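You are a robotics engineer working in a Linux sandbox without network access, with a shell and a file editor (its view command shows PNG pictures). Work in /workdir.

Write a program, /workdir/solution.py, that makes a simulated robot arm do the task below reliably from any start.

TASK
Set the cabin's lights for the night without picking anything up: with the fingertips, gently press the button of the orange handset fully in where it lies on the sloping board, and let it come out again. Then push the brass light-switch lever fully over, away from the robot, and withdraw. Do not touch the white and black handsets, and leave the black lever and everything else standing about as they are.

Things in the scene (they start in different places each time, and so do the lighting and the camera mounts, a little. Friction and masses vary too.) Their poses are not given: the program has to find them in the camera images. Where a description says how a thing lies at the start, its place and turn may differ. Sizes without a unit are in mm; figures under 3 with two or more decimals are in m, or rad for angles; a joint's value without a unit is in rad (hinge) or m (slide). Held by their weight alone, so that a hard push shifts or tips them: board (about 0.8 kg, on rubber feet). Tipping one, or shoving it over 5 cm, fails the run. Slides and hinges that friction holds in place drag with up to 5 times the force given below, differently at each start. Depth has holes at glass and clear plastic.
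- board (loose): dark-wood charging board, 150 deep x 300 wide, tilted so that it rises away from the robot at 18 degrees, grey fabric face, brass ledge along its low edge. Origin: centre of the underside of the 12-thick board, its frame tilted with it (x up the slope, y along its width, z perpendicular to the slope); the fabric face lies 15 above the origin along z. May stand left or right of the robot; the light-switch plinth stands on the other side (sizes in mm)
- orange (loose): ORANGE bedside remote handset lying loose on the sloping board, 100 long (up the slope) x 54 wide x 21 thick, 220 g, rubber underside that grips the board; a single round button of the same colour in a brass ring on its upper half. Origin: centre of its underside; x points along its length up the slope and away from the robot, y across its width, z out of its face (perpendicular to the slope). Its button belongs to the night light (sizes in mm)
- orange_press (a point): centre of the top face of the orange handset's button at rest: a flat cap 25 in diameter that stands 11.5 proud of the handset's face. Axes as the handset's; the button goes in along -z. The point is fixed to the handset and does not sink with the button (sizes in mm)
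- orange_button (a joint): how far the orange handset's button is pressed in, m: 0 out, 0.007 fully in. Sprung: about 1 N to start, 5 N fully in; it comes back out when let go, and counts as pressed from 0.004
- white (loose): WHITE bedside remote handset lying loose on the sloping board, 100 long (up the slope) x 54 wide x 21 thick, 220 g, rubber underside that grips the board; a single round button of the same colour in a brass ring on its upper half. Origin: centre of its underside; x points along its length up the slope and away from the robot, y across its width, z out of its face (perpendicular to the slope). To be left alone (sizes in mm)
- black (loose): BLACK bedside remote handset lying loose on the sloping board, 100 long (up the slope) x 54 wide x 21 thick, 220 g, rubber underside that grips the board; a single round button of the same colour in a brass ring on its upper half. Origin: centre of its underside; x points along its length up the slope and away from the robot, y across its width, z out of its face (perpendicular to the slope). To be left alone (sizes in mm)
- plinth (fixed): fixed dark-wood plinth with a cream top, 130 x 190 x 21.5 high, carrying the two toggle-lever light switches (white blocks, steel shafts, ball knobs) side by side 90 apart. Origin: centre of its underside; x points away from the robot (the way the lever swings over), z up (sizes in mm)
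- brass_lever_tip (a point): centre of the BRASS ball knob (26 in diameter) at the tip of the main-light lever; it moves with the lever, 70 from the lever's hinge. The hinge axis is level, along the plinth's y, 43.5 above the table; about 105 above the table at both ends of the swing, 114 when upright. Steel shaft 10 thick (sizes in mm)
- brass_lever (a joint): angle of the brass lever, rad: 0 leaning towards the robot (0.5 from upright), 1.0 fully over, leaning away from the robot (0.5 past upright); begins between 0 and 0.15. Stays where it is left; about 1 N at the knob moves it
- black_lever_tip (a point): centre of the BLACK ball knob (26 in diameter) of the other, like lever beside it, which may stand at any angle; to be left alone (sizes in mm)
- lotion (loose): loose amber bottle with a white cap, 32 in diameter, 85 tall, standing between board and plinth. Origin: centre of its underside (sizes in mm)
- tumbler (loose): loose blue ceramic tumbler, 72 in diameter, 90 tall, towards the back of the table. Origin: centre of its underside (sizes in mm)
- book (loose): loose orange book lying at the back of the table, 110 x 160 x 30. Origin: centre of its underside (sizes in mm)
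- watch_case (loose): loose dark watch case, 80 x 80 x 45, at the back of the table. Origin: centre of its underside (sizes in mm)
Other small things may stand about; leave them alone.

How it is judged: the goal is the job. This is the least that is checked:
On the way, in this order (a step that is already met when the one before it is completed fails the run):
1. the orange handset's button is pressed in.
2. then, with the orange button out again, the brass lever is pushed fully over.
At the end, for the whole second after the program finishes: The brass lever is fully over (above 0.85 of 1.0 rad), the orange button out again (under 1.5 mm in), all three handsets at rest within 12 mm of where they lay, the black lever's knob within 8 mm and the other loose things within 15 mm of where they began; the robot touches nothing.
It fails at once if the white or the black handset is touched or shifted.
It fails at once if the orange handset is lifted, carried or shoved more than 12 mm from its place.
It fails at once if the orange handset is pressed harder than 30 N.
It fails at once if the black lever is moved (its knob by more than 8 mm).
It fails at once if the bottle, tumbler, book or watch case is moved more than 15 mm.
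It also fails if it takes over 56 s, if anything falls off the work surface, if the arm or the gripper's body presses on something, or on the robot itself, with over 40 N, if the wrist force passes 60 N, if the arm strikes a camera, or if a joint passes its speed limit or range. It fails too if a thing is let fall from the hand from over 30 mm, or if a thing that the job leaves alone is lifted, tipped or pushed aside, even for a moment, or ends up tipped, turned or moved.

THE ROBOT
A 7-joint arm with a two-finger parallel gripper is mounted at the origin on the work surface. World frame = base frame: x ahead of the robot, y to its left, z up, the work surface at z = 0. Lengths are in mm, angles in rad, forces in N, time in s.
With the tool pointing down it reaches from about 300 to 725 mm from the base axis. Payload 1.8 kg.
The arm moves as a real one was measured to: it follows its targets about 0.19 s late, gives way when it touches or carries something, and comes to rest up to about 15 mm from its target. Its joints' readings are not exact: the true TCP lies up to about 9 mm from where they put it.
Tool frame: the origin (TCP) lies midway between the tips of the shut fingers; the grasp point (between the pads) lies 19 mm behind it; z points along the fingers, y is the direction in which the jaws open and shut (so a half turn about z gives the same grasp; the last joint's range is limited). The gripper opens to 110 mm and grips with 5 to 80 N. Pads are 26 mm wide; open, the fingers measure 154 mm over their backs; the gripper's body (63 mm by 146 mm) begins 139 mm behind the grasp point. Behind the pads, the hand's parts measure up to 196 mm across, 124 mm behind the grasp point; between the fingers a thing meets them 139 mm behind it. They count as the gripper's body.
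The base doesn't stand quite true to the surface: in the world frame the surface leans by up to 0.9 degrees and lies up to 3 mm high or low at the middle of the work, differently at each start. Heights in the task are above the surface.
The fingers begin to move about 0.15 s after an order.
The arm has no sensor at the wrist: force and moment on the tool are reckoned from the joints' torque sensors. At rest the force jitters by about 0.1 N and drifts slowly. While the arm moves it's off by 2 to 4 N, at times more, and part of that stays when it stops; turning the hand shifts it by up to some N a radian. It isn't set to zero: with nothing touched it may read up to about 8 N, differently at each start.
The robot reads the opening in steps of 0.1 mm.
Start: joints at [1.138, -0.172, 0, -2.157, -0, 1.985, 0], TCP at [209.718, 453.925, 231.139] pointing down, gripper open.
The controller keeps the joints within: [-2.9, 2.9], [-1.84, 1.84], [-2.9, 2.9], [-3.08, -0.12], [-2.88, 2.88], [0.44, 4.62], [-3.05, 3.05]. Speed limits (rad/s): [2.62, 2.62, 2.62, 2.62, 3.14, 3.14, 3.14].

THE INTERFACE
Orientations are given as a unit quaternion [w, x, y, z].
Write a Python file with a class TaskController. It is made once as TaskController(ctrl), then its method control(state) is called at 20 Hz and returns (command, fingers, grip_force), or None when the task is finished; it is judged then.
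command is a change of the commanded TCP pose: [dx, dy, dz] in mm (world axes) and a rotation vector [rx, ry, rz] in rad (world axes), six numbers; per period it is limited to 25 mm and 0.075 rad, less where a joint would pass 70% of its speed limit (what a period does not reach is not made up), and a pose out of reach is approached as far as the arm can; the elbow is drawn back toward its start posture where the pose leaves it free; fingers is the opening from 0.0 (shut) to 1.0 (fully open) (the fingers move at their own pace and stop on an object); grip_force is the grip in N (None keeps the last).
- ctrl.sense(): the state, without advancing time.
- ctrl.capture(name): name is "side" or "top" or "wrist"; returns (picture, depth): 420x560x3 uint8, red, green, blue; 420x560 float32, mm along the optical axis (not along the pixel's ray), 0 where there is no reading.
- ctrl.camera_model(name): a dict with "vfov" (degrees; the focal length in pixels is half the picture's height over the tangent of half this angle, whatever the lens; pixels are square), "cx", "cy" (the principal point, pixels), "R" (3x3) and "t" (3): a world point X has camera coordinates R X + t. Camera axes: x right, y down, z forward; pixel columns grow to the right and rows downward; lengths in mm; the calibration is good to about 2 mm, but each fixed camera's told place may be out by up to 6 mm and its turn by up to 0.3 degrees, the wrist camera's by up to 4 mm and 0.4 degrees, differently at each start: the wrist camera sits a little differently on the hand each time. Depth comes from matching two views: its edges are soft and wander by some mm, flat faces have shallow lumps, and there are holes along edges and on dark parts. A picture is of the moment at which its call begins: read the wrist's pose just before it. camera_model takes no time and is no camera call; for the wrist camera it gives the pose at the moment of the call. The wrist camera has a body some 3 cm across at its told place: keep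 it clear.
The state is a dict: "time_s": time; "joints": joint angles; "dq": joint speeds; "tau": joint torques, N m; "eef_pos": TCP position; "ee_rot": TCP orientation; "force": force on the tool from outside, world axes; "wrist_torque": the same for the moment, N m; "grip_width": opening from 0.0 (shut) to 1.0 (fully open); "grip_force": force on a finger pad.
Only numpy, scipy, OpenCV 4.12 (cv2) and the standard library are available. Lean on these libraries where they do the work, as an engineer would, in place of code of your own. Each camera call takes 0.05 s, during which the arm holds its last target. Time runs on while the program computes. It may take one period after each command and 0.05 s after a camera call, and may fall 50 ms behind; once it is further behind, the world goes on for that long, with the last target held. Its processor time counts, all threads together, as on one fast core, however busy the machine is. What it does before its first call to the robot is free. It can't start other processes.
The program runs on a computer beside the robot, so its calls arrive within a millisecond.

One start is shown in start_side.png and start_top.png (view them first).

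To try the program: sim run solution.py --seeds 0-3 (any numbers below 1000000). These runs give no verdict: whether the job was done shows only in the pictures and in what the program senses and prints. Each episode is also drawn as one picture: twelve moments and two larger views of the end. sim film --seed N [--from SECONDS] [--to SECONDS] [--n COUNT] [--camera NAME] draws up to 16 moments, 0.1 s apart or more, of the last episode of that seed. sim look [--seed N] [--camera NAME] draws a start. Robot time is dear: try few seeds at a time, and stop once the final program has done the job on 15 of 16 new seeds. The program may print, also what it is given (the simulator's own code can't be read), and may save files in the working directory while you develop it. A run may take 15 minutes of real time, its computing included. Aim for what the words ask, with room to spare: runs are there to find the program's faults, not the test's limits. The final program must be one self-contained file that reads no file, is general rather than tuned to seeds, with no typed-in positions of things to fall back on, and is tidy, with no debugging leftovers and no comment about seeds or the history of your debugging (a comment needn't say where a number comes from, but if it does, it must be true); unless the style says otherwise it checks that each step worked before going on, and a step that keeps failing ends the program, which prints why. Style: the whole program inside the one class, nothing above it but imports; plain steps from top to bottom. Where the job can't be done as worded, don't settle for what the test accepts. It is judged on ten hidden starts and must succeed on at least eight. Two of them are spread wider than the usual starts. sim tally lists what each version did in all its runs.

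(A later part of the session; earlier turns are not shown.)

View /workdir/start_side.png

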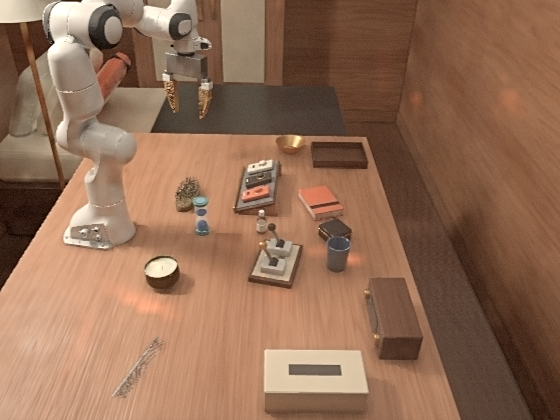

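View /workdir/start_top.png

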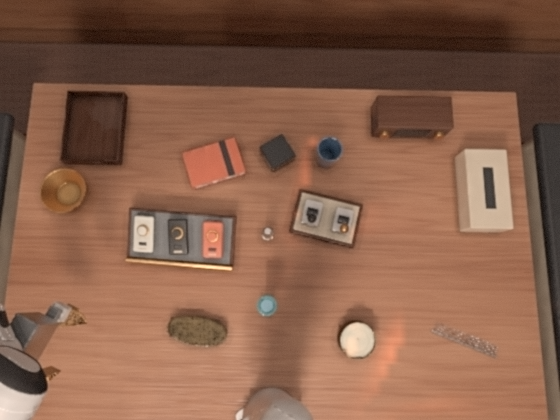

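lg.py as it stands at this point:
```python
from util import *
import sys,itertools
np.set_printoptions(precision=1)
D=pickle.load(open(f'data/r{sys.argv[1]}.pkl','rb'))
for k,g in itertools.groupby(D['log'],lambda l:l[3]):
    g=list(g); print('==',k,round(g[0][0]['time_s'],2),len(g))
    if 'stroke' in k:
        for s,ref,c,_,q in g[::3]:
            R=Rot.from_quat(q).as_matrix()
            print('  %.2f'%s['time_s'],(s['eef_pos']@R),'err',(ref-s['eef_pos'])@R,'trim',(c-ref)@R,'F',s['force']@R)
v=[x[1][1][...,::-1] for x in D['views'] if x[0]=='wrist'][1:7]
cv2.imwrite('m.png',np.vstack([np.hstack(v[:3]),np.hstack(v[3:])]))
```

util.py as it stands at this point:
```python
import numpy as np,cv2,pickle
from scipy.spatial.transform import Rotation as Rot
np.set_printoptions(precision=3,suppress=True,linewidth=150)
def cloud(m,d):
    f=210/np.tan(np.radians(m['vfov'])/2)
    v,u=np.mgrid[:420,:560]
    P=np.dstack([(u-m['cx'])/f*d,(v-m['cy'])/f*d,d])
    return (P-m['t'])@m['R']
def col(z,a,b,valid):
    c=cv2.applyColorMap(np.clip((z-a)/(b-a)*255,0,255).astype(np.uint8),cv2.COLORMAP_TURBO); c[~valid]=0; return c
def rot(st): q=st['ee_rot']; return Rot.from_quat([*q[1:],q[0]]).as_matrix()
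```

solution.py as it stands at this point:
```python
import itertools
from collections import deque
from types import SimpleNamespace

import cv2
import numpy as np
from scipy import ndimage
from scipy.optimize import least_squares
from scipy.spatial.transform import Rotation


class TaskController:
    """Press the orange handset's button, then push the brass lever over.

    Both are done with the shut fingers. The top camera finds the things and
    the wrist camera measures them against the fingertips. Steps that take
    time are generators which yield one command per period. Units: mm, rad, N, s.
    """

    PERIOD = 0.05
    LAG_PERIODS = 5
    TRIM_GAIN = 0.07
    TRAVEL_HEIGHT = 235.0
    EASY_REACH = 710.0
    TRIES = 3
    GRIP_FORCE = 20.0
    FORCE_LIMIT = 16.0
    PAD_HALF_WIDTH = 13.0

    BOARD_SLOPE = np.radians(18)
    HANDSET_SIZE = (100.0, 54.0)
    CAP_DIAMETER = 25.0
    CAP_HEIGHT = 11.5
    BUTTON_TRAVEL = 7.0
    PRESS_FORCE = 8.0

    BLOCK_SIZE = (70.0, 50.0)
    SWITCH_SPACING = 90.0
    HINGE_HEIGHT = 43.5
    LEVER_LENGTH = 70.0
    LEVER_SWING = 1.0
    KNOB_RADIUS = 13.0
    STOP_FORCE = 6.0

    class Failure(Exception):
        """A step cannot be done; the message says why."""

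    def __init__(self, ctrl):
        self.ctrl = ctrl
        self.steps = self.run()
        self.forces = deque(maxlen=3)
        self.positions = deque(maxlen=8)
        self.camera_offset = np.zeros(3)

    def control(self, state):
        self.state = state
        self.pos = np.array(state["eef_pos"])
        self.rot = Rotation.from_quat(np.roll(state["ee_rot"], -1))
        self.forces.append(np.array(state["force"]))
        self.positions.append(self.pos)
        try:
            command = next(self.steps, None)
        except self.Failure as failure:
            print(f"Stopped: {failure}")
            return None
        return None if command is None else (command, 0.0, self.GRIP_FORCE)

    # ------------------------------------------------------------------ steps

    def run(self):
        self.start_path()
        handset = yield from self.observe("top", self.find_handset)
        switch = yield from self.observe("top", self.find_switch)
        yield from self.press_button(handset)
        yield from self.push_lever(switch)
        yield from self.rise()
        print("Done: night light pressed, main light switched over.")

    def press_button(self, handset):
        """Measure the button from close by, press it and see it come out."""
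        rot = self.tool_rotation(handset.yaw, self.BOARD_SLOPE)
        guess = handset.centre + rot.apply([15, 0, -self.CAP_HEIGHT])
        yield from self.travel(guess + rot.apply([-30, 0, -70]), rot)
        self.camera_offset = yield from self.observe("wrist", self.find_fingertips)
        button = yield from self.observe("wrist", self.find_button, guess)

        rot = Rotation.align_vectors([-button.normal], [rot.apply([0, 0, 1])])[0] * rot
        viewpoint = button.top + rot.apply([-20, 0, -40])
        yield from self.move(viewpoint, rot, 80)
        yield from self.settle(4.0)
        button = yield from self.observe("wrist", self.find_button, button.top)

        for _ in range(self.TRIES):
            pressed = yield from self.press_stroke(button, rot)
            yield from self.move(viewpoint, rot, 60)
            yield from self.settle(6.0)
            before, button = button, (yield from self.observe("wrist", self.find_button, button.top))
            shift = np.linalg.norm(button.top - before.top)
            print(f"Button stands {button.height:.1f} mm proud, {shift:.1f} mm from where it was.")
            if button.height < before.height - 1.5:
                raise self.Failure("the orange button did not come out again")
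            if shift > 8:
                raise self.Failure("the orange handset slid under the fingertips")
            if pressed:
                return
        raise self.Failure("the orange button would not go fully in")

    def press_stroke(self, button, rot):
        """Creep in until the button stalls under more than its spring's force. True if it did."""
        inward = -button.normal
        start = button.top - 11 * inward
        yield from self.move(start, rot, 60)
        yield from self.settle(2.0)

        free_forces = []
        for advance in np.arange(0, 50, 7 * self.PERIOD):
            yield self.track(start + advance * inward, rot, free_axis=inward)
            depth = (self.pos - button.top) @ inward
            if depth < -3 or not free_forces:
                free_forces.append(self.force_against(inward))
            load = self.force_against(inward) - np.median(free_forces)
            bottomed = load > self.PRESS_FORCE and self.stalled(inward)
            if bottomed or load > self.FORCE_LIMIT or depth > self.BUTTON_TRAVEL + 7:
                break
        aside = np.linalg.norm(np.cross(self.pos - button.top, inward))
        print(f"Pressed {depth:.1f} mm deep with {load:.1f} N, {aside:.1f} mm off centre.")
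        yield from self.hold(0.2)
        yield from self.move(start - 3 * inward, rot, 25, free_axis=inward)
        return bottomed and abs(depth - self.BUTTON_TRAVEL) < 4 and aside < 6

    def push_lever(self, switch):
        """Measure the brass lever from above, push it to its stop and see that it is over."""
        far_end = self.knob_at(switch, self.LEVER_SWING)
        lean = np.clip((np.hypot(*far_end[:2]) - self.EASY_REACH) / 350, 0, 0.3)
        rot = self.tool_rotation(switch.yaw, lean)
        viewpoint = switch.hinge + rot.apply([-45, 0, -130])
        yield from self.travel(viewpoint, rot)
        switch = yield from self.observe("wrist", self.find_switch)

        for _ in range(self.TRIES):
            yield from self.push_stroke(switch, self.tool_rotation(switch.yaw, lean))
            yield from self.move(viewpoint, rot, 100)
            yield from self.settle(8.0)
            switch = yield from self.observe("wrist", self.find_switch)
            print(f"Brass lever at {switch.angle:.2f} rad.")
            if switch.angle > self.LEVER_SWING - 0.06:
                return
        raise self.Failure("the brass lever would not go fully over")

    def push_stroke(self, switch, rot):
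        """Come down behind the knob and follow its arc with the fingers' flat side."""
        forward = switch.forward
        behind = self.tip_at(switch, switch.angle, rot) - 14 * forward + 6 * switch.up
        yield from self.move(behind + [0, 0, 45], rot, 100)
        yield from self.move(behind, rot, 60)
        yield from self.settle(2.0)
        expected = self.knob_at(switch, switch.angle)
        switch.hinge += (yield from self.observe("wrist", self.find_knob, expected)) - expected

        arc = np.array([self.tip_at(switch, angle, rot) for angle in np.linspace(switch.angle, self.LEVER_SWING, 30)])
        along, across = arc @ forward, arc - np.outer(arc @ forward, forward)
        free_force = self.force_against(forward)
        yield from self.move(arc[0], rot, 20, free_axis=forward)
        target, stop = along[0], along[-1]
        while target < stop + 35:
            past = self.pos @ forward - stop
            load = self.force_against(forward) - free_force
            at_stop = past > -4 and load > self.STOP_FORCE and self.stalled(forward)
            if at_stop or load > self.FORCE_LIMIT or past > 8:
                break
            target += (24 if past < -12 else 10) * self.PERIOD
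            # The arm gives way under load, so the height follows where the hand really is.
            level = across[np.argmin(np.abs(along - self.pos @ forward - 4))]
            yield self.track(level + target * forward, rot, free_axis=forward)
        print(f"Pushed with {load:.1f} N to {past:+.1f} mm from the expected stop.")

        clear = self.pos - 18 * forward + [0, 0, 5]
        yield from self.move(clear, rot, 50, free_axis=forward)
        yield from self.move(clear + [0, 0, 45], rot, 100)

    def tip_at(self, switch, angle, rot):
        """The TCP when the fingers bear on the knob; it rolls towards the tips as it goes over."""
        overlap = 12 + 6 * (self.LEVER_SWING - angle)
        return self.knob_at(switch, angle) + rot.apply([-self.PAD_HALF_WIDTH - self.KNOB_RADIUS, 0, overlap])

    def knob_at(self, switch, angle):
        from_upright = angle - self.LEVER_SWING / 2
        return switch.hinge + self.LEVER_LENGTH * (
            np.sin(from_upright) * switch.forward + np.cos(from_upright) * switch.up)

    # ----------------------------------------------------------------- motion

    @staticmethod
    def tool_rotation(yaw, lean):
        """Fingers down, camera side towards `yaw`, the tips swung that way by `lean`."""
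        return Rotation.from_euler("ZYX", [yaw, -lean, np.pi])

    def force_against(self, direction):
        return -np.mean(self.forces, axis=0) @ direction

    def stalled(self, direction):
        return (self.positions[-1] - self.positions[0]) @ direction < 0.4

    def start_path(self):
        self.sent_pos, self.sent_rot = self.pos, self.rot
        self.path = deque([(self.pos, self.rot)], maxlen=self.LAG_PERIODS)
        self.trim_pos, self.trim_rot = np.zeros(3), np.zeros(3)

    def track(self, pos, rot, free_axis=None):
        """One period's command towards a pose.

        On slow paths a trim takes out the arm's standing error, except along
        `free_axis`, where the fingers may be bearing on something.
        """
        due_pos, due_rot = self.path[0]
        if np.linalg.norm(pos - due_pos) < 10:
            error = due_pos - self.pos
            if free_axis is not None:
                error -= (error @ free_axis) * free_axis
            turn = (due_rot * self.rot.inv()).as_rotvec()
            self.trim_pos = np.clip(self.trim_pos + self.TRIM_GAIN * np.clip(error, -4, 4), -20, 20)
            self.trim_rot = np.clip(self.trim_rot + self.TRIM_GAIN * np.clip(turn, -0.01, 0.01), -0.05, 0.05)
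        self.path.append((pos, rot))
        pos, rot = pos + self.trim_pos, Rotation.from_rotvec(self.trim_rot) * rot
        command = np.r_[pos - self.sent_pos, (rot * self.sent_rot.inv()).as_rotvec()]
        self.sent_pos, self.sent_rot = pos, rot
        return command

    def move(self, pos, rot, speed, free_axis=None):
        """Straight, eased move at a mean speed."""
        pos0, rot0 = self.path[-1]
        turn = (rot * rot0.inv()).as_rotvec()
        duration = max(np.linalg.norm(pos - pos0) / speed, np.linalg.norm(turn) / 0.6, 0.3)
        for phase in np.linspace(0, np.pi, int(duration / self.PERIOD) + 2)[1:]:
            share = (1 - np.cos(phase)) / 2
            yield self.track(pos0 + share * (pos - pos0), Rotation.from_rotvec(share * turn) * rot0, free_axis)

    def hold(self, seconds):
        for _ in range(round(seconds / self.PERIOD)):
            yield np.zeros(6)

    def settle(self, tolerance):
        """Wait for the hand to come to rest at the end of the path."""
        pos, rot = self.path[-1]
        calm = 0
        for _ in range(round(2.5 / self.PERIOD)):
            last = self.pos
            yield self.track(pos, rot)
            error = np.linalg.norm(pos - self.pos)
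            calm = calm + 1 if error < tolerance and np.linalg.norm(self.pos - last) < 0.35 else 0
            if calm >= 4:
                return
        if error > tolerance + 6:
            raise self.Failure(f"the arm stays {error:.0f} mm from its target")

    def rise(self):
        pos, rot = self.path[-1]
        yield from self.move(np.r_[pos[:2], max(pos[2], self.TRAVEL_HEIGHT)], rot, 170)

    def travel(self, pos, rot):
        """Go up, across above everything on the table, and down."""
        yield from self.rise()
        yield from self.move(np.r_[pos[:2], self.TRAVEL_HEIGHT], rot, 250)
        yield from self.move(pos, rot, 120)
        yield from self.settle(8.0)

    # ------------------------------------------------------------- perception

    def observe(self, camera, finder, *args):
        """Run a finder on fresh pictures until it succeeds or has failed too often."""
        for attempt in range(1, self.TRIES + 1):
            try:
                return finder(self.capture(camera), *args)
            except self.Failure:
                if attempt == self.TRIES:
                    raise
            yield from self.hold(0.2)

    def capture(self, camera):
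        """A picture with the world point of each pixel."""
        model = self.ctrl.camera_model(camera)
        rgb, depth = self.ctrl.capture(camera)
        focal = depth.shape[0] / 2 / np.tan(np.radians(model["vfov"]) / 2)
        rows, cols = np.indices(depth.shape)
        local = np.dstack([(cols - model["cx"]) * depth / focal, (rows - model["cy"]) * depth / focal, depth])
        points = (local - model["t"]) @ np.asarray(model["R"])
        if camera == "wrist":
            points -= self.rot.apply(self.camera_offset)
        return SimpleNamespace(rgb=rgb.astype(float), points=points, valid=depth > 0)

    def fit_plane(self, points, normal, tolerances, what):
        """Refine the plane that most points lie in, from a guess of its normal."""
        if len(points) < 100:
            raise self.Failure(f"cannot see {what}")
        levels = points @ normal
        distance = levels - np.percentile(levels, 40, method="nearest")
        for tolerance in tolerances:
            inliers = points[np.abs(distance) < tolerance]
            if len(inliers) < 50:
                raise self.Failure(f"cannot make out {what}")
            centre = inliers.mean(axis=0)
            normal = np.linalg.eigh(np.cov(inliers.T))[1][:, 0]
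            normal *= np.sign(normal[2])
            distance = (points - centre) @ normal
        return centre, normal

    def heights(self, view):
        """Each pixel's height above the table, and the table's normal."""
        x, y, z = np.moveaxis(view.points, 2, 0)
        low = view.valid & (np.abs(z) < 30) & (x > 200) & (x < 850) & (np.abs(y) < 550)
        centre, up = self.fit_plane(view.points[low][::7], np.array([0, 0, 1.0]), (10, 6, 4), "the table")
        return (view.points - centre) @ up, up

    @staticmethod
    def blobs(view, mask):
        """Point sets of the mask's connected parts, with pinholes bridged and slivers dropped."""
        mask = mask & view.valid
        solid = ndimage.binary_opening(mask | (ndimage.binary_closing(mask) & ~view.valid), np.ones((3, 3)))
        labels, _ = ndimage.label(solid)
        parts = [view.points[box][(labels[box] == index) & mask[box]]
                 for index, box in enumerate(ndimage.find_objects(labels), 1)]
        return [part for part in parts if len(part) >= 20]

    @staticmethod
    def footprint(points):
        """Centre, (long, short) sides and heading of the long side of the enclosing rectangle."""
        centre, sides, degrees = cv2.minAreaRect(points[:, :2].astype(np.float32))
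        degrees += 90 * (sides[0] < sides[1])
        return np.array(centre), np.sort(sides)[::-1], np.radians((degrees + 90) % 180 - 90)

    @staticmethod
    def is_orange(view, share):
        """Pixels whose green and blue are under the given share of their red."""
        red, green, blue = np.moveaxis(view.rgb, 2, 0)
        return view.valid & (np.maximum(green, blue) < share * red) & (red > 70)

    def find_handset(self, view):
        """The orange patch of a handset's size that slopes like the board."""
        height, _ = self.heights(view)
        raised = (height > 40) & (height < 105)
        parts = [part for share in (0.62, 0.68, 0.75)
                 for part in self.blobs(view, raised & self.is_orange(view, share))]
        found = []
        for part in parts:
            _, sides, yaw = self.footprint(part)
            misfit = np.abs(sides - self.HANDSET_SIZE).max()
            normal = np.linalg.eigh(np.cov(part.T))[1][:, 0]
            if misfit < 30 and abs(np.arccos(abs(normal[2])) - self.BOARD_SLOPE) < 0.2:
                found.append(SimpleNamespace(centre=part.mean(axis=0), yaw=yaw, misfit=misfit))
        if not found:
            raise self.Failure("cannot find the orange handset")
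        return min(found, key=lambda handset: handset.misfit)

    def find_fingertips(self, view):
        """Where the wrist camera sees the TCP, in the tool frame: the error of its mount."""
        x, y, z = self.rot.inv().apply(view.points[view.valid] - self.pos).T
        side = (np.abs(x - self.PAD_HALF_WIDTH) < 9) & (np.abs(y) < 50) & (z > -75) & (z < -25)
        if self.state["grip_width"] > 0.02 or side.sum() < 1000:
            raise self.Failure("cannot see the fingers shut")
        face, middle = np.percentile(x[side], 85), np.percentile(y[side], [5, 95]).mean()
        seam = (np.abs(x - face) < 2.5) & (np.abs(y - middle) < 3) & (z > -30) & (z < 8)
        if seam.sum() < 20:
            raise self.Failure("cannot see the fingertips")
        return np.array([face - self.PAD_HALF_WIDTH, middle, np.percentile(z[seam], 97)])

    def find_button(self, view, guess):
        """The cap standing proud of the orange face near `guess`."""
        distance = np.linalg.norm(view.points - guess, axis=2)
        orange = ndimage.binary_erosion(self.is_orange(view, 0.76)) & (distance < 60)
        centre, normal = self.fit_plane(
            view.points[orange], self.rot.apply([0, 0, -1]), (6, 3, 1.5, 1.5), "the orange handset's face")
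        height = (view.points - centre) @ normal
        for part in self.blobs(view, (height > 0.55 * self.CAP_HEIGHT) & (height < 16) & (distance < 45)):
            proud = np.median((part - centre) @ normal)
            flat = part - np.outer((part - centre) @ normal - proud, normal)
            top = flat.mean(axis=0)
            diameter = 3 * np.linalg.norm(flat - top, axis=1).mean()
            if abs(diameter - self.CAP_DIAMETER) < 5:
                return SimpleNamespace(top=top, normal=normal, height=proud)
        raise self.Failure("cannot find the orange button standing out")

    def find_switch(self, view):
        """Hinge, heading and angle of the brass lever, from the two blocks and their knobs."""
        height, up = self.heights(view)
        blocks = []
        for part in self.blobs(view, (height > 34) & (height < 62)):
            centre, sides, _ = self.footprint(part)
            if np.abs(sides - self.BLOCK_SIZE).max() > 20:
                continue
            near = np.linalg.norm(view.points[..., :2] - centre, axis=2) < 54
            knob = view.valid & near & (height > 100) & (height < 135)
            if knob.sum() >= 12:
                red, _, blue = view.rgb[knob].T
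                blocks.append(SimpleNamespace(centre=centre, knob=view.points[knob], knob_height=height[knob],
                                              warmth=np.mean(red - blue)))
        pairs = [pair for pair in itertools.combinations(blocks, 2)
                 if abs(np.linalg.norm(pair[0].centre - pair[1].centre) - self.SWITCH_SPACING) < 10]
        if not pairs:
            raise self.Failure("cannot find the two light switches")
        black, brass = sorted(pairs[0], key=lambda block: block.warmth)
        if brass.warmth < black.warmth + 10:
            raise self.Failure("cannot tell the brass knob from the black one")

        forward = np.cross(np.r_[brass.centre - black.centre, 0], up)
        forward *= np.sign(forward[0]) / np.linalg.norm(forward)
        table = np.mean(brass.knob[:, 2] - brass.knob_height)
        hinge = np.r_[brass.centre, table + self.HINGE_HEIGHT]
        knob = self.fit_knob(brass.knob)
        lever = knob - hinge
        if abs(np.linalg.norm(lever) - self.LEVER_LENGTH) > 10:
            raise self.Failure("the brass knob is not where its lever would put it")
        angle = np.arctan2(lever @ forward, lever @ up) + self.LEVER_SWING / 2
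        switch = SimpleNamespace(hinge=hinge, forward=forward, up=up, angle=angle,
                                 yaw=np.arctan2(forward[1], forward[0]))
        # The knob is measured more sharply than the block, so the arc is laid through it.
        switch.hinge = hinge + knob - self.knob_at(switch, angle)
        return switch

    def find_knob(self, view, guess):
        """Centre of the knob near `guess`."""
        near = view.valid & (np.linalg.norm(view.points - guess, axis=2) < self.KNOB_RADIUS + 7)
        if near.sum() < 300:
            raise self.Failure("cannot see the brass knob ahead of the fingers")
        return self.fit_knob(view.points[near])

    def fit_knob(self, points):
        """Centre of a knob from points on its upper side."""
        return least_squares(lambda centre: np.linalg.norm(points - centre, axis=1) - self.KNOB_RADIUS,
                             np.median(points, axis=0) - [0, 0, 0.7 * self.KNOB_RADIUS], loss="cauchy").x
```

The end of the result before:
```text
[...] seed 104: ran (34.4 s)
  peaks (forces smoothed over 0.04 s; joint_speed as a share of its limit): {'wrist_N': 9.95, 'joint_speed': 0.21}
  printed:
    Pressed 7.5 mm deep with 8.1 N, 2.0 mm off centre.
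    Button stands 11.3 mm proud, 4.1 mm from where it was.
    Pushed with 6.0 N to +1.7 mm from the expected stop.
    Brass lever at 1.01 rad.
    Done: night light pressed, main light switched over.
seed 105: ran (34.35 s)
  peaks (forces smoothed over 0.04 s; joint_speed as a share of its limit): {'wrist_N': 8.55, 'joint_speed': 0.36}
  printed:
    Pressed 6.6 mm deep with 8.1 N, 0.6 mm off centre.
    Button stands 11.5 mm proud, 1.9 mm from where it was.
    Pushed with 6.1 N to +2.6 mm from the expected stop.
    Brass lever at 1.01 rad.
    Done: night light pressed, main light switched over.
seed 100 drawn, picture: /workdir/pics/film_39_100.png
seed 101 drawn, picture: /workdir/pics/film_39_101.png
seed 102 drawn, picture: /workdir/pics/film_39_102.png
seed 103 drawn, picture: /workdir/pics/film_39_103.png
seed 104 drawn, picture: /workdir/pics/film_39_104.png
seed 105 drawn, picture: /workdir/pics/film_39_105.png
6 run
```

```bash
cd /workdir; cat solution.py tail.txt > dev.py; sim run dev.py --seeds 104 | tee o.txt; k=$(grep saved o.txt | awk '{print $2}'); python3 lg.py $k | sed -n '1,/== push_lever/p'; python3 - <<E
from util import *
D=pickle.load(open('data/r$k.pkl','rb'))
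v=[x for x in D['views'] if x[0]=='wrist'][2:4]
cv2.imwrite('m.png',np.hstack([cv2.resize(x[1][1][40:320,130:500,::-1],None,fx=2.5,fy=2.5) for x in v]))
E
```

View /workdir/m.png

```text
seed 104: ran (34.4 s)
  peaks (forces smoothed over 0.04 s; joint_speed as a share of its limit): {'wrist_N': 9.95, 'joint_speed': 0.21}
  printed:
    Pressed 7.5 mm deep with 8.1 N, 2.0 mm off centre.
    Button stands 11.3 mm proud, 4.1 mm from where it was.
    Pushed with 6.0 N to +1.7 mm from the expected stop.
    Brass lever at 1.01 rad.
    Done: night light pressed, main light switched over.
    saved 19268 [-2.83883886 -1.7320606  -2.01418933]
seed 104 drawn, picture: /workdir/pics/film_40_104.png
1 run
== press_button/travel/rise/move 0.0 6
== press_button/travel/move 0.4 54
== press_button/travel/settle 3.1 11
== press_button/move 3.65 8
== press_button/settle 4.15 18
== press_button/press_stroke/move 5.05 12
  5.05 [ 648.7 -228.8   86.2] err [ 2.4 -0.3  2.4] trim [ 5.  -2.9  1.8] F [-0.9  3.6 -3. ]
  5.25 [ 649.3 -228.7   86.9] err [ 6.4 -0.4  8.5] trim [ 5.3 -3.   2.1] F [-0.5  3.5 -3. ]
  5.40 [ 651.2 -228.6   88.9] err [12.1 -0.5 17.6] trim [ 5.3 -3.   2.1] F [-0.3  3.5 -4.7]
  5.55 [ 656.5 -227.7   95.6] err [12.9 -1.3 19.8] trim [ 5.3 -3.   2.1] F [-1.   3.  -2.7]
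== press_button/press_stroke/settle 5.7 50
  5.70 [ 663.3 -226.5  106.1] err [ 7.5 -2.6 11.2] trim [ 5.5 -3.2  2.4] F [-0.2  2.8 -4.2]
  5.85 [ 668.1 -225.9  115.2] err [ 2.7 -3.1  2.2] trim [ 6.  -3.8  2.9] F [ 0.5  2.8 -3. ]
  6.00 [ 670.3 -226.9  118.7] err [ 0.5 -2.1 -1.3] trim [ 6.2 -4.3  2.8] F [ 0.1  2.2 -2.3]
  6.15 [ 671.8 -228.5  118.5] err [-1.  -0.6 -1.1] trim [ 6.1 -4.5  2.5] F [-0.2  2.  -2.4]
  6.30 [ 672.8 -229.3  117.8] err [-2.   0.3 -0.4] trim [ 5.8 -4.5  2.4] F [ 0.2  2.2 -2.1]
  6.45 [ 672.9 -229.4  117.7] err [-2.1  0.3 -0.4] trim [ 5.3 -4.4  2.3] F [ 0.1  2.  -2.4]
  6.60 [ 672.9 -229.2  117.8] err [-2.1  0.2 -0.5] trim [ 4.9 -4.4  2.2] F [ 0.   2.  -2.9]
  6.75 [ 672.9 -229.   117.9] err [-2.1 -0.  -0.6] trim [ 4.4 -4.4  2.1] F [ 0.1  1.6 -2.9]
  6.90 [ 672.9 -229.   118. ] err [-2.1 -0.1 -0.6] trim [ 4.  -4.4  2. ] F [-0.3  1.5 -3. ]
  7.05 [ 672.8 -229.   118.1] err [-2.  -0.  -0.7] trim [ 3.6 -4.4  1.9] F [-0.6  1.9 -3.2]
  7.20 [ 672.8 -229.   118.1] err [-2.   0.  -0.7] trim [ 3.1 -4.4  1.7] F [-0.8  2.4 -3.1]
  7.35 [ 672.8 -229.   118.1] err [-2.   0.  -0.8] trim [ 2.7 -4.4  1.5] F [-0.9  2.3 -3.2]
  7.50 [ 672.7 -229.1  118.2] err [-1.9  0.1 -0.8] trim [ 2.3 -4.4  1.4] F [-1.2  2.4 -3.1]
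  7.65 [ 672.7 -229.1  118.2] err [-1.9  0.1 -0.8] trim [ 1.9 -4.4  1.2] F [-0.9  2.3 -3. ]
  7.80 [ 672.6 -229.2  118.2] err [-1.8  0.2 -0.8] trim [ 1.5 -4.3  1. ] F [-1.   2.4 -2.9]
  7.95 [ 672.6 -229.2  118.2] err [-1.8  0.2 -0.9] trim [ 1.2 -4.3  0.9] F [-0.9  2.7 -2.9]
  8.10 [ 672.6 -229.3  118.2] err [-1.8  0.2 -0.9] trim [ 0.8 -4.3  0.7] F [-0.9  2.7 -2.7]
== press_button/press_stroke 8.2 96
  8.20 [ 672.6 -229.3  118.3] err [-1.8  0.3 -0.9] trim [ 0.5 -4.2  0.6] F [-0.6  2.7 -2.7]
  8.35 [ 672.5 -229.3  118.3] err [-1.7  0.3  0.2] trim [ 0.2 -4.2  0.6] F [-0.8  2.7 -2.6]
  8.50 [ 672.5 -229.3  118.3] err [-1.7  0.3  1.2] trim [-0.2 -4.1  0.6] F [-1.   2.8 -2.8]
  8.65 [ 672.5 -229.2  118.3] err [-1.7  0.1  2.2] trim [-0.6 -4.1  0.6] F [-0.6  2.6 -2.4]
  8.80 [ 672.6 -229.   118.4] err [-1.7  0.   3.1] trim [-0.9 -4.1  0.6] F [-0.8  2.9 -3. ]
  8.95 [ 672.1 -228.8  119.1] err [-1.3 -0.2  3.5] trim [-1.2 -4.1  0.6] F [-0.7  2.6 -2.8]
  9.10 [ 671.4 -228.6  120.1] err [-0.6 -0.4  3.5] trim [-1.4 -4.1  0.6] F [-0.   3.2 -3.5]
  9.25 [ 670.6 -228.4  121.3] err [ 0.2 -0.6  3.5] trim [-1.4 -4.3  0.6] F [ 1.   3.9 -4.1]
  9.40 [ 669.9 -228.2  122.3] err [ 0.9 -0.8  3.5] trim [-1.3 -4.4  0.6] F [ 0.2  3.6 -3.8]
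  9.55 [ 669.3 -228.   123.1] err [ 1.5 -1.1  3.7] trim [-1.  -4.6  0.6] F [-0.   4.  -4.1]
  9.70 [ 668.7 -227.7  124. ] err [ 2.  -1.3  3.8] trim [-0.6 -4.9  0.6] F [-0.   3.9 -3.8]
  9.85 [ 668.2 -227.5  124.9] err [ 2.6 -1.5  4. ] trim [-0.1 -5.2  0.6] F [ 0.5  3.8 -2.8]
  10.00 [ 668.1 -227.6  125.8] err [ 2.6 -1.4  4.2] trim [ 0.4 -5.5  0.6] F [ 0.1  4.3 -3.6]
  10.15 [ 668.4 -227.8  126.8] err [ 2.4 -1.3  4.2] trim [ 1.  -5.8  0.6] F [ 0.1  3.9 -4.1]
  10.30 [ 668.6 -227.9  127.9] err [ 2.2 -1.1  4.2] trim [ 1.4 -6.   0.6] F [ 0.7  3.8 -3.5]
  10.45 [ 668.7 -228.   128.4] err [ 2.1 -1.   4.7] trim [ 1.9 -6.2  0.6] F [ 0.5  3.8 -4.4]
  10.60 [ 668.7 -228.   128.6] err [ 2.1 -1.   5.6] trim [ 2.3 -6.5  0.6] F [ 0.5  3.8 -4.6]
  10.75 [ 668.7 -228.   129.2] err [ 2.1 -1.   6. ] trim [ 2.8 -6.7  0.6] F [ 0.3  3.4 -5. ]
  10.90 [ 668.7 -228.   129.9] err [ 2.1 -1.   6.4] trim [ 3.2 -6.9  0.6] F [ 0.1  4.1 -5.1]
  11.05 [ 668.7 -228.1  130.4] err [ 2.1 -1.   6.9] trim [ 3.7 -7.1  0.6] F [-0.3  3.2 -5.3]
  11.20 [ 668.7 -228.1  131. ] err [ 2.1 -0.9  7.4] trim [ 4.1 -7.3  0.6] F [-0.9  3.1 -5.3]
  11.35 [ 668.7 -228.1  131.6] err [ 2.1 -0.9  7.8] trim [ 4.5 -7.5  0.6] F [-0.9  3.6 -5.6]
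  11.50 [ 668.7 -228.1  132.2] err [ 2.1 -0.9  8.2] trim [ 5.  -7.7  0.6] F [-1.   3.2 -6.2]
  11.65 [ 668.7 -228.1  132.8] err [ 2.  -0.9  8.7] trim [ 5.4 -7.9  0.6] F [-1.5  2.7 -6.2]
  11.80 [ 668.7 -228.2  133.5] err [ 2.1 -0.9  9.1] trim [ 5.8 -8.1  0.6] F [-2.3  2.1 -6.9]
  11.95 [ 668.8 -228.2  134.1] err [ 2.  -0.9  9.6] trim [ 6.3 -8.2  0.6] F [-2.6  2.2 -7.7]
  12.10 [ 668.8 -228.2  134.7] err [ 2.  -0.8 10. ] trim [ 6.7 -8.4  0.6] F [-3.1  2.9 -7.8]
  12.25 [ 668.8 -228.2  135.3] err [ 2.  -0.8 10.4] trim [ 7.1 -8.6  0.6] F [-2.9  3.2 -7.5]
  12.40 [ 668.9 -228.3  135.6] err [ 1.9 -0.8 11.1] trim [ 7.5 -8.7  0.6] F [-3.1  4.2 -9.2]
  12.55 [ 668.8 -228.2  135.7] err [ 1.9 -0.8 12.1] trim [ 7.9 -8.9  0.6] F [-3.2  3.9 -9.3]
  12.70 [ 668.9 -228.3  135.8] err [ 1.9 -0.8 13.1] trim [ 8.3 -9.1  0.6] F [ -3.5   3.9 -10.1]
  12.85 [ 668.9 -228.3  135.8] err [ 1.9 -0.7 14.1] trim [ 8.7 -9.2  0.6] F [ -3.4   4.  -10.8]
== press_button/press_stroke/hold 13.0 4
  13.00 [ 668.9 -228.3  135.9] err [ 1.8 -0.7 14.7] trim [ 9.  -9.3  0.6] F [ -3.7   4.  -11.5]
  13.15 [ 669.  -228.3  135.9] err [ 1.8 -0.7 14.7] trim [ 9.  -9.3  0.6] F [ -4.    4.1 -11.9]
== press_button/press_stroke/move 13.2 29
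  13.20 [ 668.9 -228.3  136. ] err [ 1.8 -0.7 14.5] trim [ 9.1 -9.4  0.6] F [ -3.8   4.  -11.9]
  13.35 [ 668.9 -228.3  135.9] err [ 1.8 -0.7 13. ] trim [ 9.5 -9.5  0.6] F [ -3.8   4.  -11.7]
  13.50 [ 669.  -228.3  135.9] err [ 1.8 -0.7  9.7] trim [ 9.9 -9.7  0.6] F [ -4.2   4.3 -11.6]
  13.65 [ 669.1 -228.4  135.9] err [ 1.7 -0.6  5.1] trim [10.2 -9.8  0.6] F [ -4.9   4.3 -11.2]
  13.80 [ 669.2 -228.4  135.8] err [ 1.6 -0.6 -0.4] trim [ 10.6 -10.    0.6] F [ -5.2   4.3 -10.7]
  13.95 [ 669.5 -228.5  135.5] err [ 1.3 -0.5 -6. ] trim [ 10.9 -10.1   0.6] F [-4.1  3.6 -8.4]
  14.10 [ 671.1 -229.2  134. ] err [ -0.3   0.2 -10. ] trim [ 11.  -10.1   0.6] F [-3.6  4.3 -6.9]
  14.25 [ 673.7 -230.4  130.5] err [ -2.9   1.4 -11.1] trim [10.5 -9.9  0.6] F [-3.   3.1 -5.6]
  14.40 [ 678.3 -232.1  126.2] err [ -7.5   3.1 -10.1] trim [ 9.6 -9.3  0.7] F [-0.3  3.9 -1.5]
  14.55 [ 681.9 -233.5  122.7] err [-11.1   4.4  -8.3] trim [ 8.5 -8.6  1.1] F [ 0.2  4.  -1.7]
== press_button/move 14.65 12
== press_button/settle 15.25 50
== push_lever/travel/rise/move 17.75 14
```

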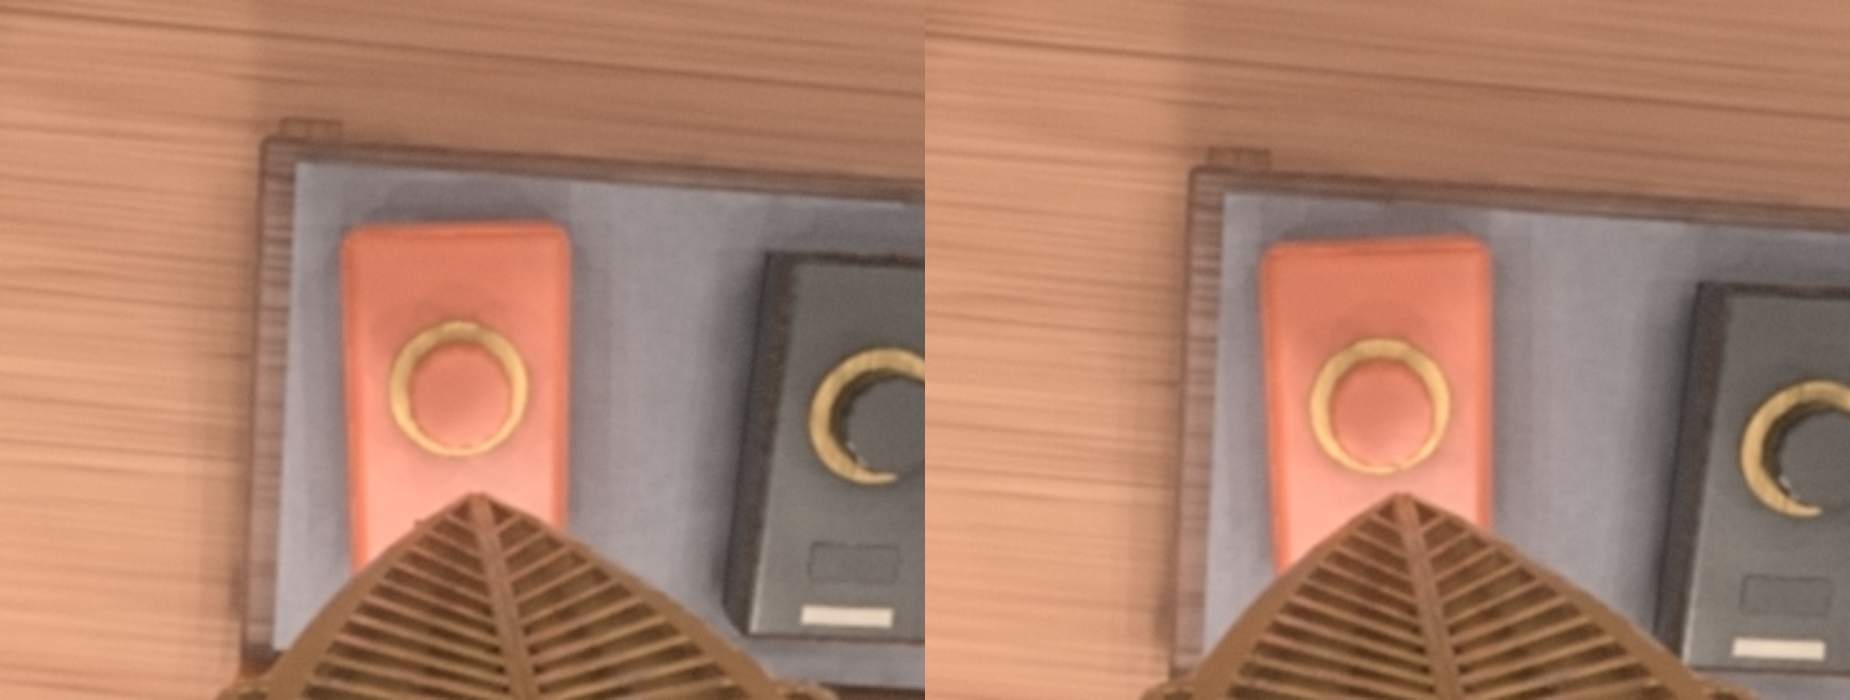

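```bash
cd /workdir; python3 - <<'E'
s=open('solution.py').read()
def rep(a,b):
    global s
    assert s.count(a)==1,a
    s=s.replace(a,b)
rep('''        start = button.top - 11 * inward
        yield from self.move(start, rot, 60)
        yield from self.settle(2.0)

        free_forces = []
        for advance in np.arange(0, 50, 7 * self.PERIOD):
            yield self.track(start + advance * inward, rot, free_axis=inward)
            depth = (self.pos - button.top) @ inward
''','''        start = button.top - 16 * inward
        yield from self.move(start, rot, 50)
        yield from self.settle(4.0)

        free_forces = []
        for advance in np.arange(0, 55, 7 * self.PERIOD):
            depth = (self.pos - button.top) @ inward
''')
rep('''depth > self.BUTTON_TRAVEL + 7:
                break
''','''depth > self.BUTTON_TRAVEL + 7:
                break
            # Trimming with the tips on the cap would drag the handset sideways.
            yield self.track(start + advance * inward, rot, free_axis=inward, trim=depth < -1)
''')
rep("self.move(start - 3 * inward, rot, 25, free_axis=inward)","self.move(start, rot, 25, trim=False)")
rep("def track(self, pos, rot, free_axis=None):","def track(self, pos, rot, free_axis=None, trim=True):")
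rep("        if np.linalg.norm(pos - due_pos) < 10:","        if trim and np.linalg.norm(pos - due_pos) < 10:")
rep("def move(self, pos, rot, speed, free_axis=None):","def move(self, pos, rot, speed, **options):")
rep("* rot0, free_axis)","* rot0, **options)")
rep("yield from self.move(clear, rot, 50, free_axis=forward)","yield from self.move(clear, rot, 50, trim=False)")
open('solution.py','w').write(s)
E
cat solution.py tail.txt > dev.py; for s in 104 101 105; do sim run dev.py --seeds $s; done | tee o.txt; for k in $(grep saved o.txt | awk '{print $2}'); do python3 lg.py $k | sed -n '/== press_button.press_stroke /,/== push_lever/p' | awk '/==/||NR%2==0||NR>38'; done
```

```text
seed 104: ran (33.15 s)
  peaks (forces smoothed over 0.04 s; joint_speed as a share of its limit): {'wrist_N': 8.93, 'joint_speed': 0.21}
  printed:
    Pressed 7.6 mm deep with 8.1 N, 0.2 mm off centre.
    Button stands 11.4 mm proud, 3.0 mm from where it was.
    Pushed with 6.1 N to +2.0 mm from the expected stop.
    Brass lever at 1.01 rad.
    Done: night light pressed, main light switched over.
    saved 19320 [-2.83883886 -1.7320606  -2.01418933]
seed 104 drawn, picture: /workdir/pics/film_41_104.png
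1 run
seed 101: ran (36.15 s)
  peaks (forces smoothed over 0.04 s; joint_speed as a share of its limit): {'wrist_N': 9.69, 'joint_speed': 0.41}
  printed:
    Pressed 7.7 mm deep with 8.2 N, 0.2 mm off centre.
    Button stands 11.3 mm proud, 3.0 mm from where it was.
    Pushed with 6.0 N to +2.7 mm from the expected stop.
    Brass lever at 1.02 rad.
    Done: night light pressed, main light switched over.
    saved 20026 [-2.3133027  -0.46137713 -2.33688   ]
seed 101 drawn, picture: /workdir/pics/film_42_101.png
1 run
seed 105: ran (35.15 s)
  peaks (forces smoothed over 0.04 s; joint_speed as a share of its limit): {'wrist_N': 8.9, 'joint_speed': 0.36}
  printed:
    Pressed 6.7 mm deep with 8.0 N, 1.2 mm off centre.
    Button stands 11.4 mm proud, 1.8 mm from where it was.
    Pushed with 6.2 N to +2.3 mm from the expected stop.
    Brass lever at 1.02 rad.
    Done: night light pressed, main light switched over.
    saved 20733 [-0.08395795  2.68971751 -2.76731827]
seed 105 drawn, picture: /workdir/pics/film_43_105.png
1 run
== press_button/press_stroke 6.5 109
  6.50 [ 672.4 -229.2  112.5] err [-1.6  0.1 -0.1] trim [ 5.4 -4.4  2.5] F [ 0.1  1.8 -2.7]
  6.80 [ 672.4 -228.8  112.7] err [-1.6 -0.2  1.8] trim [ 4.7 -4.4  2.5] F [-0.   1.7 -3.3]
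  7.10 [ 671.4 -228.2  114.3] err [-0.6 -0.8  2.3] trim [ 4.2 -4.6  2.5] F [-0.8  2.4 -3.9]
  7.40 [ 670.2 -227.9  116.4] err [ 0.6 -1.2  2.3] trim [ 4.3 -5.1  2.5] F [-0.8  3.3 -3.4]
  7.70 [ 670.3 -228.   118.4] err [ 0.5 -1.   2.4] trim [ 4.5 -5.5  2.5] F [-0.4  3.6 -2.9]
  8.00 [ 670.6 -228.3  120.5] err [ 0.2 -0.8  2.4] trim [ 4.7 -5.9  2.5] F [-0.3  4.1 -2.7]
  8.30 [ 670.8 -228.5  122.6] err [-0.  -0.6  2.4] trim [ 4.7 -6.2  2.5] F [ 0.   3.5 -2.8]
  8.60 [ 670.9 -228.5  124.6] err [-0.1 -0.5  2.4] trim [ 4.7 -6.4  2.5] F [-0.1  3.7 -2.8]
  8.90 [ 670.9 -228.6  126.7] err [-0.1 -0.4  2.4] trim [ 4.6 -6.5  2.5] F [-0.1  3.4 -3.1]
  9.20 [ 671.  -228.7  128.4] err [-0.2 -0.3  2.9] trim [ 4.6 -6.6  2.5] F [-0.1  4.1 -4.9]
  9.50 [ 671.  -228.7  129. ] err [-0.2 -0.3  4.3] trim [ 4.6 -6.6  2.5] F [-0.3  4.4 -5.3]
  9.80 [ 671.  -228.7  130.3] err [-0.2 -0.3  5.2] trim [ 4.6 -6.6  2.5] F [-0.7  4.5 -5.8]
  10.10 [ 670.9 -228.7  131.4] err [-0.1 -0.3  6.2] trim [ 4.6 -6.6  2.5] F [-0.9  4.4 -6.4]
  10.40 [ 670.9 -228.8  132.5] err [-0.1 -0.3  7.2] trim [ 4.6 -6.6  2.5] F [ 0.1  4.2 -6.9]
  10.70 [ 670.9 -228.8  133.6] err [-0.1 -0.3  8.2] trim [ 4.6 -6.6  2.5] F [ 0.   4.  -7.8]
  11.00 [ 670.9 -228.8  134.7] err [-0.1 -0.2  9.2] trim [ 4.6 -6.6  2.5] F [-0.5  3.9 -8.1]
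  11.30 [ 670.9 -228.8  135.7] err [-0.2 -0.2 10.2] trim [ 4.6 -6.6  2.5] F [-1.2  3.7 -8.9]
  11.60 [ 670.9 -228.9  135.8] err [-0.1 -0.2 12.2] trim [ 4.6 -6.6  2.5] F [-1.4  3.5 -9.6]
  11.90 [ 670.9 -228.8  136. ] err [-0.2 -0.2 14.2] trim [ 4.6 -6.6  2.5] F [ -1.9   3.3 -11.1]
== press_button/press_stroke/hold 11.95 4
  11.95 [ 670.9 -228.8  136. ] err [-0.2 -0.2 14.2] trim [ 4.6 -6.6  2.5] F [ -2.1   3.3 -11.4]
  12.10 [ 671.  -228.9  136. ] err [-0.2 -0.2 14.1] trim [ 4.6 -6.6  2.5] F [ -2.4   3.5 -11.7]
== press_button/press_stroke/move 12.15 31
  12.15 [ 670.9 -228.9  136. ] err [-0.2 -0.1 14. ] trim [ 4.6 -6.6  2.5] F [ -2.3   3.5 -11.4]
  12.30 [ 670.9 -228.8  136. ] err [-0.2 -0.2 12.6] trim [ 4.6 -6.6  2.5] F [ -2.2   3.6 -11.5]
  12.45 [ 671.  -228.9  136. ] err [-0.2 -0.1  9.6] trim [ 4.6 -6.6  2.5] F [ -2.4   3.5 -11.4]
  12.60 [ 671.1 -228.9  136. ] err [-0.3 -0.1  5.3] trim [ 4.6 -6.6  2.5] F [ -2.9   3.5 -11.3]
  12.75 [ 671.2 -228.9  135.9] err [-0.4 -0.1  0.1] trim [ 4.6 -6.6  2.5] F [ -3.4   3.6 -10.8]
  12.90 [ 671.4 -229.   135.7] err [-0.6  0.  -5.3] trim [ 4.6 -6.6  2.5] F [-3.6  3.8 -8.7]
  13.05 [ 671.7 -229.2  135.2] err [ -0.9   0.1 -10.5] trim [ 4.6 -6.6  2.5] F [-4.6  4.4 -7.4]
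  13.20 [ 673.1 -229.8  133. ] err [ -2.3   0.8 -13.3] trim [ 4.6 -6.6  2.5] F [-3.4  4.  -5.1]
  13.35 [ 675.7 -230.9  129.1] err [ -4.9   1.9 -13.4] trim [ 4.6 -6.6  2.5] F [-1.7  2.8 -2.9]
  13.50 [ 678.4 -231.9  125.2] err [ -7.6   2.9 -12. ] trim [ 4.6 -6.6  2.5] F [-0.3  3.  -1.9]
  13.65 [ 680.3 -232.8  122.2] err [-9.5  3.8 -9.8] trim [ 4.6 -6.6  2.5] F [-0.8  2.7 -1.8]
== press_button/move 13.7 11
== press_button/settle 14.25 42
== push_lever/travel/rise/move 16.35 14
== press_button/press_stroke 8.75 114
  8.75 [489.7 459.6  68.4] err [1.4 0.4 1.4] trim [-0.6  6.5  1.4] F [4.2 6.4 2.2]
  9.05 [490.5 459.5  69.4] err [0.7 0.4 2.4] trim [-0.2  6.6  1.4] F [4.3 5.8 1.6]
  9.35 [490.4 459.3  71.3] err [0.8 0.7 2.6] trim [0.1 6.9 1.4] F [3.5 5.  2. ]
  9.65 [490.6 459.5  73.5] err [0.5 0.4 2.6] trim [0.4 7.1 1.4] F [3.9 5.9 1.7]
  9.95 [490.8 459.7  75.5] err [0.3 0.2 2.6] trim [0.5 7.3 1.4] F [4.1 6.4 0.1]
  10.25 [490.9 459.9  77.6] err [0.2 0.1 2.6] trim [0.6 7.3 1.4] F [4.7 6.8 0.7]
  10.55 [491.  460.   79.7] err [0.2 0.  2.7] trim [0.7 7.3 1.4] F [4.2 6.5 0.5]
  10.85 [491.  460.   81.7] err [ 0.2 -0.   2.7] trim [0.8 7.3 1.4] F [4.6 6.8 1.7]
  11.15 [491.1 460.   83.8] err [ 0.1 -0.   2.7] trim [0.8 7.3 1.4] F [4.5 7.  2.3]
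  11.45 [491.1 460.   85.7] err [ 0.1 -0.1  2.9] trim [0.8 7.3 1.4] F [3.7 5.8 0.7]
  11.75 [491.1 460.   86.2] err [ 0.1 -0.1  4.5] trim [0.8 7.3 1.4] F [ 2.7  6.1 -0.2]
  12.05 [491.2 460.   87.5] err [ 0.  -0.1  5.3] trim [0.8 7.3 1.4] F [ 3.2  5.6 -1.3]
  12.35 [491.2 460.   88.5] err [-0.  -0.1  6.4] trim [0.8 7.3 1.4] F [ 4.1  6.  -1.4]
  12.65 [491.3 460.   89.7] err [-0.1 -0.   7.4] trim [0.8 7.3 1.4] F [ 3.8  5.5 -1.9]
  12.95 [491.3 460.   90.8] err [-0.1 -0.   8.4] trim [0.8 7.3 1.4] F [ 3.4  4.8 -2.6]
  13.25 [491.4 460.   91.9] err [-0.1  0.   9.4] trim [0.8 7.3 1.4] F [ 3.8  4.8 -2.7]
  13.55 [491.4 459.9  93. ] err [-0.2  0.  10.4] trim [0.8 7.3 1.4] F [ 4.   5.1 -3.4]
  13.85 [491.4 460.   93.2] err [-0.2 -0.  12.3] trim [0.8 7.3 1.4] F [ 3.6  4.2 -4.9]
  14.15 [491.4 460.   93.3] err [-0.2 -0.  14.2] trim [0.8 7.3 1.4] F [ 3.3  4.  -5.8]
  14.30 [491.4 460.   93.4] err [-0.2 -0.  15.2] trim [0.8 7.3 1.4] F [ 3.2  3.8 -6.5]
== press_button/press_stroke/hold 14.45 4
  14.45 [491.4 460.   93.5] err [-0.2 -0.  15.8] trim [0.8 7.3 1.4] F [ 3.1  3.8 -7.1]
  14.60 [491.5 460.   93.5] err [-0.2 -0.  15.8] trim [0.8 7.3 1.4] F [ 2.9  3.6 -7.6]
== press_button/press_stroke/move 14.65 32
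  14.65 [491.4 460.   93.5] err [-0.2 -0.  15.7] trim [0.8 7.3 1.4] F [ 2.9  3.7 -7.6]
  14.80 [491.4 460.   93.5] err [-0.2 -0.  14.3] trim [0.8 7.3 1.4] F [ 2.8  3.6 -7.7]
  14.95 [491.5 460.   93.4] err [-0.2 -0.1 11.4] trim [0.8 7.3 1.4] F [ 3.2  3.6 -7.4]
  15.10 [491.5 460.1  93.4] err [-0.3 -0.1  7.1] trim [0.8 7.3 1.4] F [ 2.9  3.4 -7.3]
  15.25 [491.5 460.2  93.3] err [-0.3 -0.2  2. ] trim [0.8 7.3 1.4] F [ 2.5  2.9 -6.4]
  15.40 [491.6 460.4  93.1] err [-0.4 -0.4 -3.6] trim [0.8 7.3 1.4] F [ 2.1  2.5 -5.4]
  15.55 [491.7 460.6  92.7] err [-0.5 -0.6 -8.9] trim [0.8 7.3 1.4] F [ 1.9  1.6 -3.3]
  15.70 [492.3 461.7  90.8] err [ -1.1  -1.8 -12.3] trim [0.8 7.3 1.4] F [ 1.3  2.7 -1.9]
  15.85 [493.5 464.1  87. ] err [ -2.3  -4.2 -12.8] trim [0.8 7.3 1.4] F [ 2.6  3.2 -0.2]
  16.00 [495.  466.9  83. ] err [ -3.9  -7.  -11.7] trim [0.8 7.3 1.4] F [3.7 6.3 2.6]
  16.15 [496.3 469.2  79.8] err [ -5.1  -9.3 -10. ] trim [0.8 7.3 1.4] F [4.4 6.5 1.8]
== press_button/move 16.25 11
== press_button/settle 16.8 41
== push_lever/travel/rise/move 18.85 15
== press_button/press_stroke 7.1 107
  7.10 [ 543.2 -446.3   86.5] err [-1.  -0.4  0.5] trim [ 1.8 -6.   2.2] F [ 3.   2.4 -1.1]
  7.40 [ 543.8 -446.8   87.4] err [-1.6  0.   1.7] trim [ 1.2 -6.1  2.2] F [ 2.9  2.5 -1.5]
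  7.70 [ 543.6 -446.6   89.5] err [-1.5 -0.2  1.7] trim [ 0.5 -6.1  2.2] F [ 4.2  1.8 -1.9]
  8.00 [ 543.3 -446.3   91.7] err [-1.2 -0.5  1.6] trim [-0.  -6.3  2.2] F [ 2.6  2.5 -2.8]
  8.30 [ 542.7 -446.2   93.7] err [-0.6 -0.6  1.7] trim [-0.4 -6.5  2.2] F [ 2.8  1.8 -2.6]
  8.60 [ 542.1 -446.    95.7] err [-0.  -0.8  1.8] trim [-0.5 -6.8  2.2] F [ 3.2  0.4 -1.6]
  8.90 [ 541.6 -445.6   97.6] err [ 0.5 -1.2  2. ] trim [-0.4 -7.2  2.2] F [ 3.1  0.3 -2.8]
  9.20 [ 541.2 -445.2   99.5] err [ 0.9 -1.5  2.2] trim [-0.1 -7.8  2.2] F [ 3.6  0.8 -3.2]
  9.50 [ 541.3 -445.6  101.4] err [ 0.8 -1.2  2.4] trim [ 0.3 -8.4  2.2] F [ 3.9  0.1 -3. ]
  9.80 [ 541.4 -445.8  102.3] err [ 0.7 -1.   3.6] trim [ 0.3 -8.5  2.2] F [ 3.5  0.7 -3.7]
  10.10 [ 541.3 -445.8  103.4] err [ 0.8 -1.   4.6] trim [ 0.3 -8.5  2.2] F [ 3.2  0.4 -3.5]
  10.40 [ 541.3 -445.8  104.5] err [ 0.8 -1.   5.6] trim [ 0.3 -8.5  2.2] F [ 3.2  0.9 -4.6]
  10.70 [ 541.3 -445.8  105.6] err [ 0.8 -0.9  6.6] trim [ 0.3 -8.5  2.2] F [ 2.7  1.7 -5.5]
  11.00 [ 541.2 -445.9  106.7] err [ 0.8 -0.9  7.6] trim [ 0.3 -8.5  2.2] F [ 2.9  1.7 -5.9]
  11.30 [ 541.2 -445.9  107.8] err [ 0.9 -0.9  8.6] trim [ 0.3 -8.5  2.2] F [ 3.2  2.5 -6.4]
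  11.60 [ 541.2 -445.9  108.8] err [ 0.9 -0.9  9.7] trim [ 0.3 -8.5  2.2] F [ 3.4  2.4 -8. ]
  11.90 [ 541.2 -445.9  109.4] err [ 0.8 -0.8 11.2] trim [ 0.3 -8.5  2.2] F [ 2.7  2.9 -8.6]
  12.20 [ 541.2 -445.9  109.6] err [ 0.9 -0.8 13.1] trim [ 0.3 -8.5  2.2] F [ 2.6  2.8 -9.5]
== press_button/press_stroke/hold 12.45 4
  12.45 [ 541.2 -445.9  109.7] err [ 0.9 -0.8 14.4] trim [ 0.3 -8.5  2.2] F [  2.8   3.  -10.5]
  12.60 [ 541.2 -445.9  109.7] err [ 0.9 -0.8 14.4] trim [ 0.3 -8.5  2.2] F [  2.8   3.1 -10.7]
== press_button/press_stroke/move 12.65 30
  12.65 [ 541.2 -446.   109.7] err [ 0.9 -0.8 14.3] trim [ 0.3 -8.5  2.2] F [  2.7   3.1 -10.6]
  12.80 [ 541.2 -446.   109.7] err [ 0.8 -0.8 12.8] trim [ 0.3 -8.5  2.2] F [  2.8   3.1 -10.5]
  12.95 [ 541.2 -446.   109.7] err [ 0.8 -0.8  9.6] trim [ 0.3 -8.5  2.2] F [  2.7   3.4 -10.6]
  13.10 [ 541.3 -446.1  109.6] err [ 0.8 -0.7  5.2] trim [ 0.3 -8.5  2.2] F [  2.4   3.7 -10.1]
  13.25 [ 541.4 -446.2  109.6] err [ 0.7 -0.6 -0.2] trim [ 0.3 -8.5  2.2] F [ 2.   4.1 -9.7]
  13.40 [ 541.5 -446.3  109.3] err [ 0.6 -0.5 -5.7] trim [ 0.3 -8.5  2.2] F [ 1.2  4.5 -8. ]
  13.55 [ 541.8 -446.5  108.8] err [  0.3  -0.2 -10.8] trim [ 0.3 -8.5  2.2] F [ 0.6  5.4 -6.5]
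  13.70 [ 542.7 -447.5  106.7] err [ -0.6   0.7 -13.6] trim [ 0.3 -8.5  2.2] F [ 0.6  5.8 -4.5]
  13.85 [ 544.6 -449.4  102.7] err [ -2.5   2.7 -13.2] trim [ 0.3 -8.5  2.2] F [ 1.   2.  -2.2]
  14.00 [ 546.8 -451.7   98.7] err [ -4.7   5.  -11.3] trim [ 0.3 -8.5  2.2] F [ 3.3  0.6 -1.4]
== press_button/move 14.15 11
== press_button/settle 14.7 46
== push_lever/travel/rise/move 17.0 14
```

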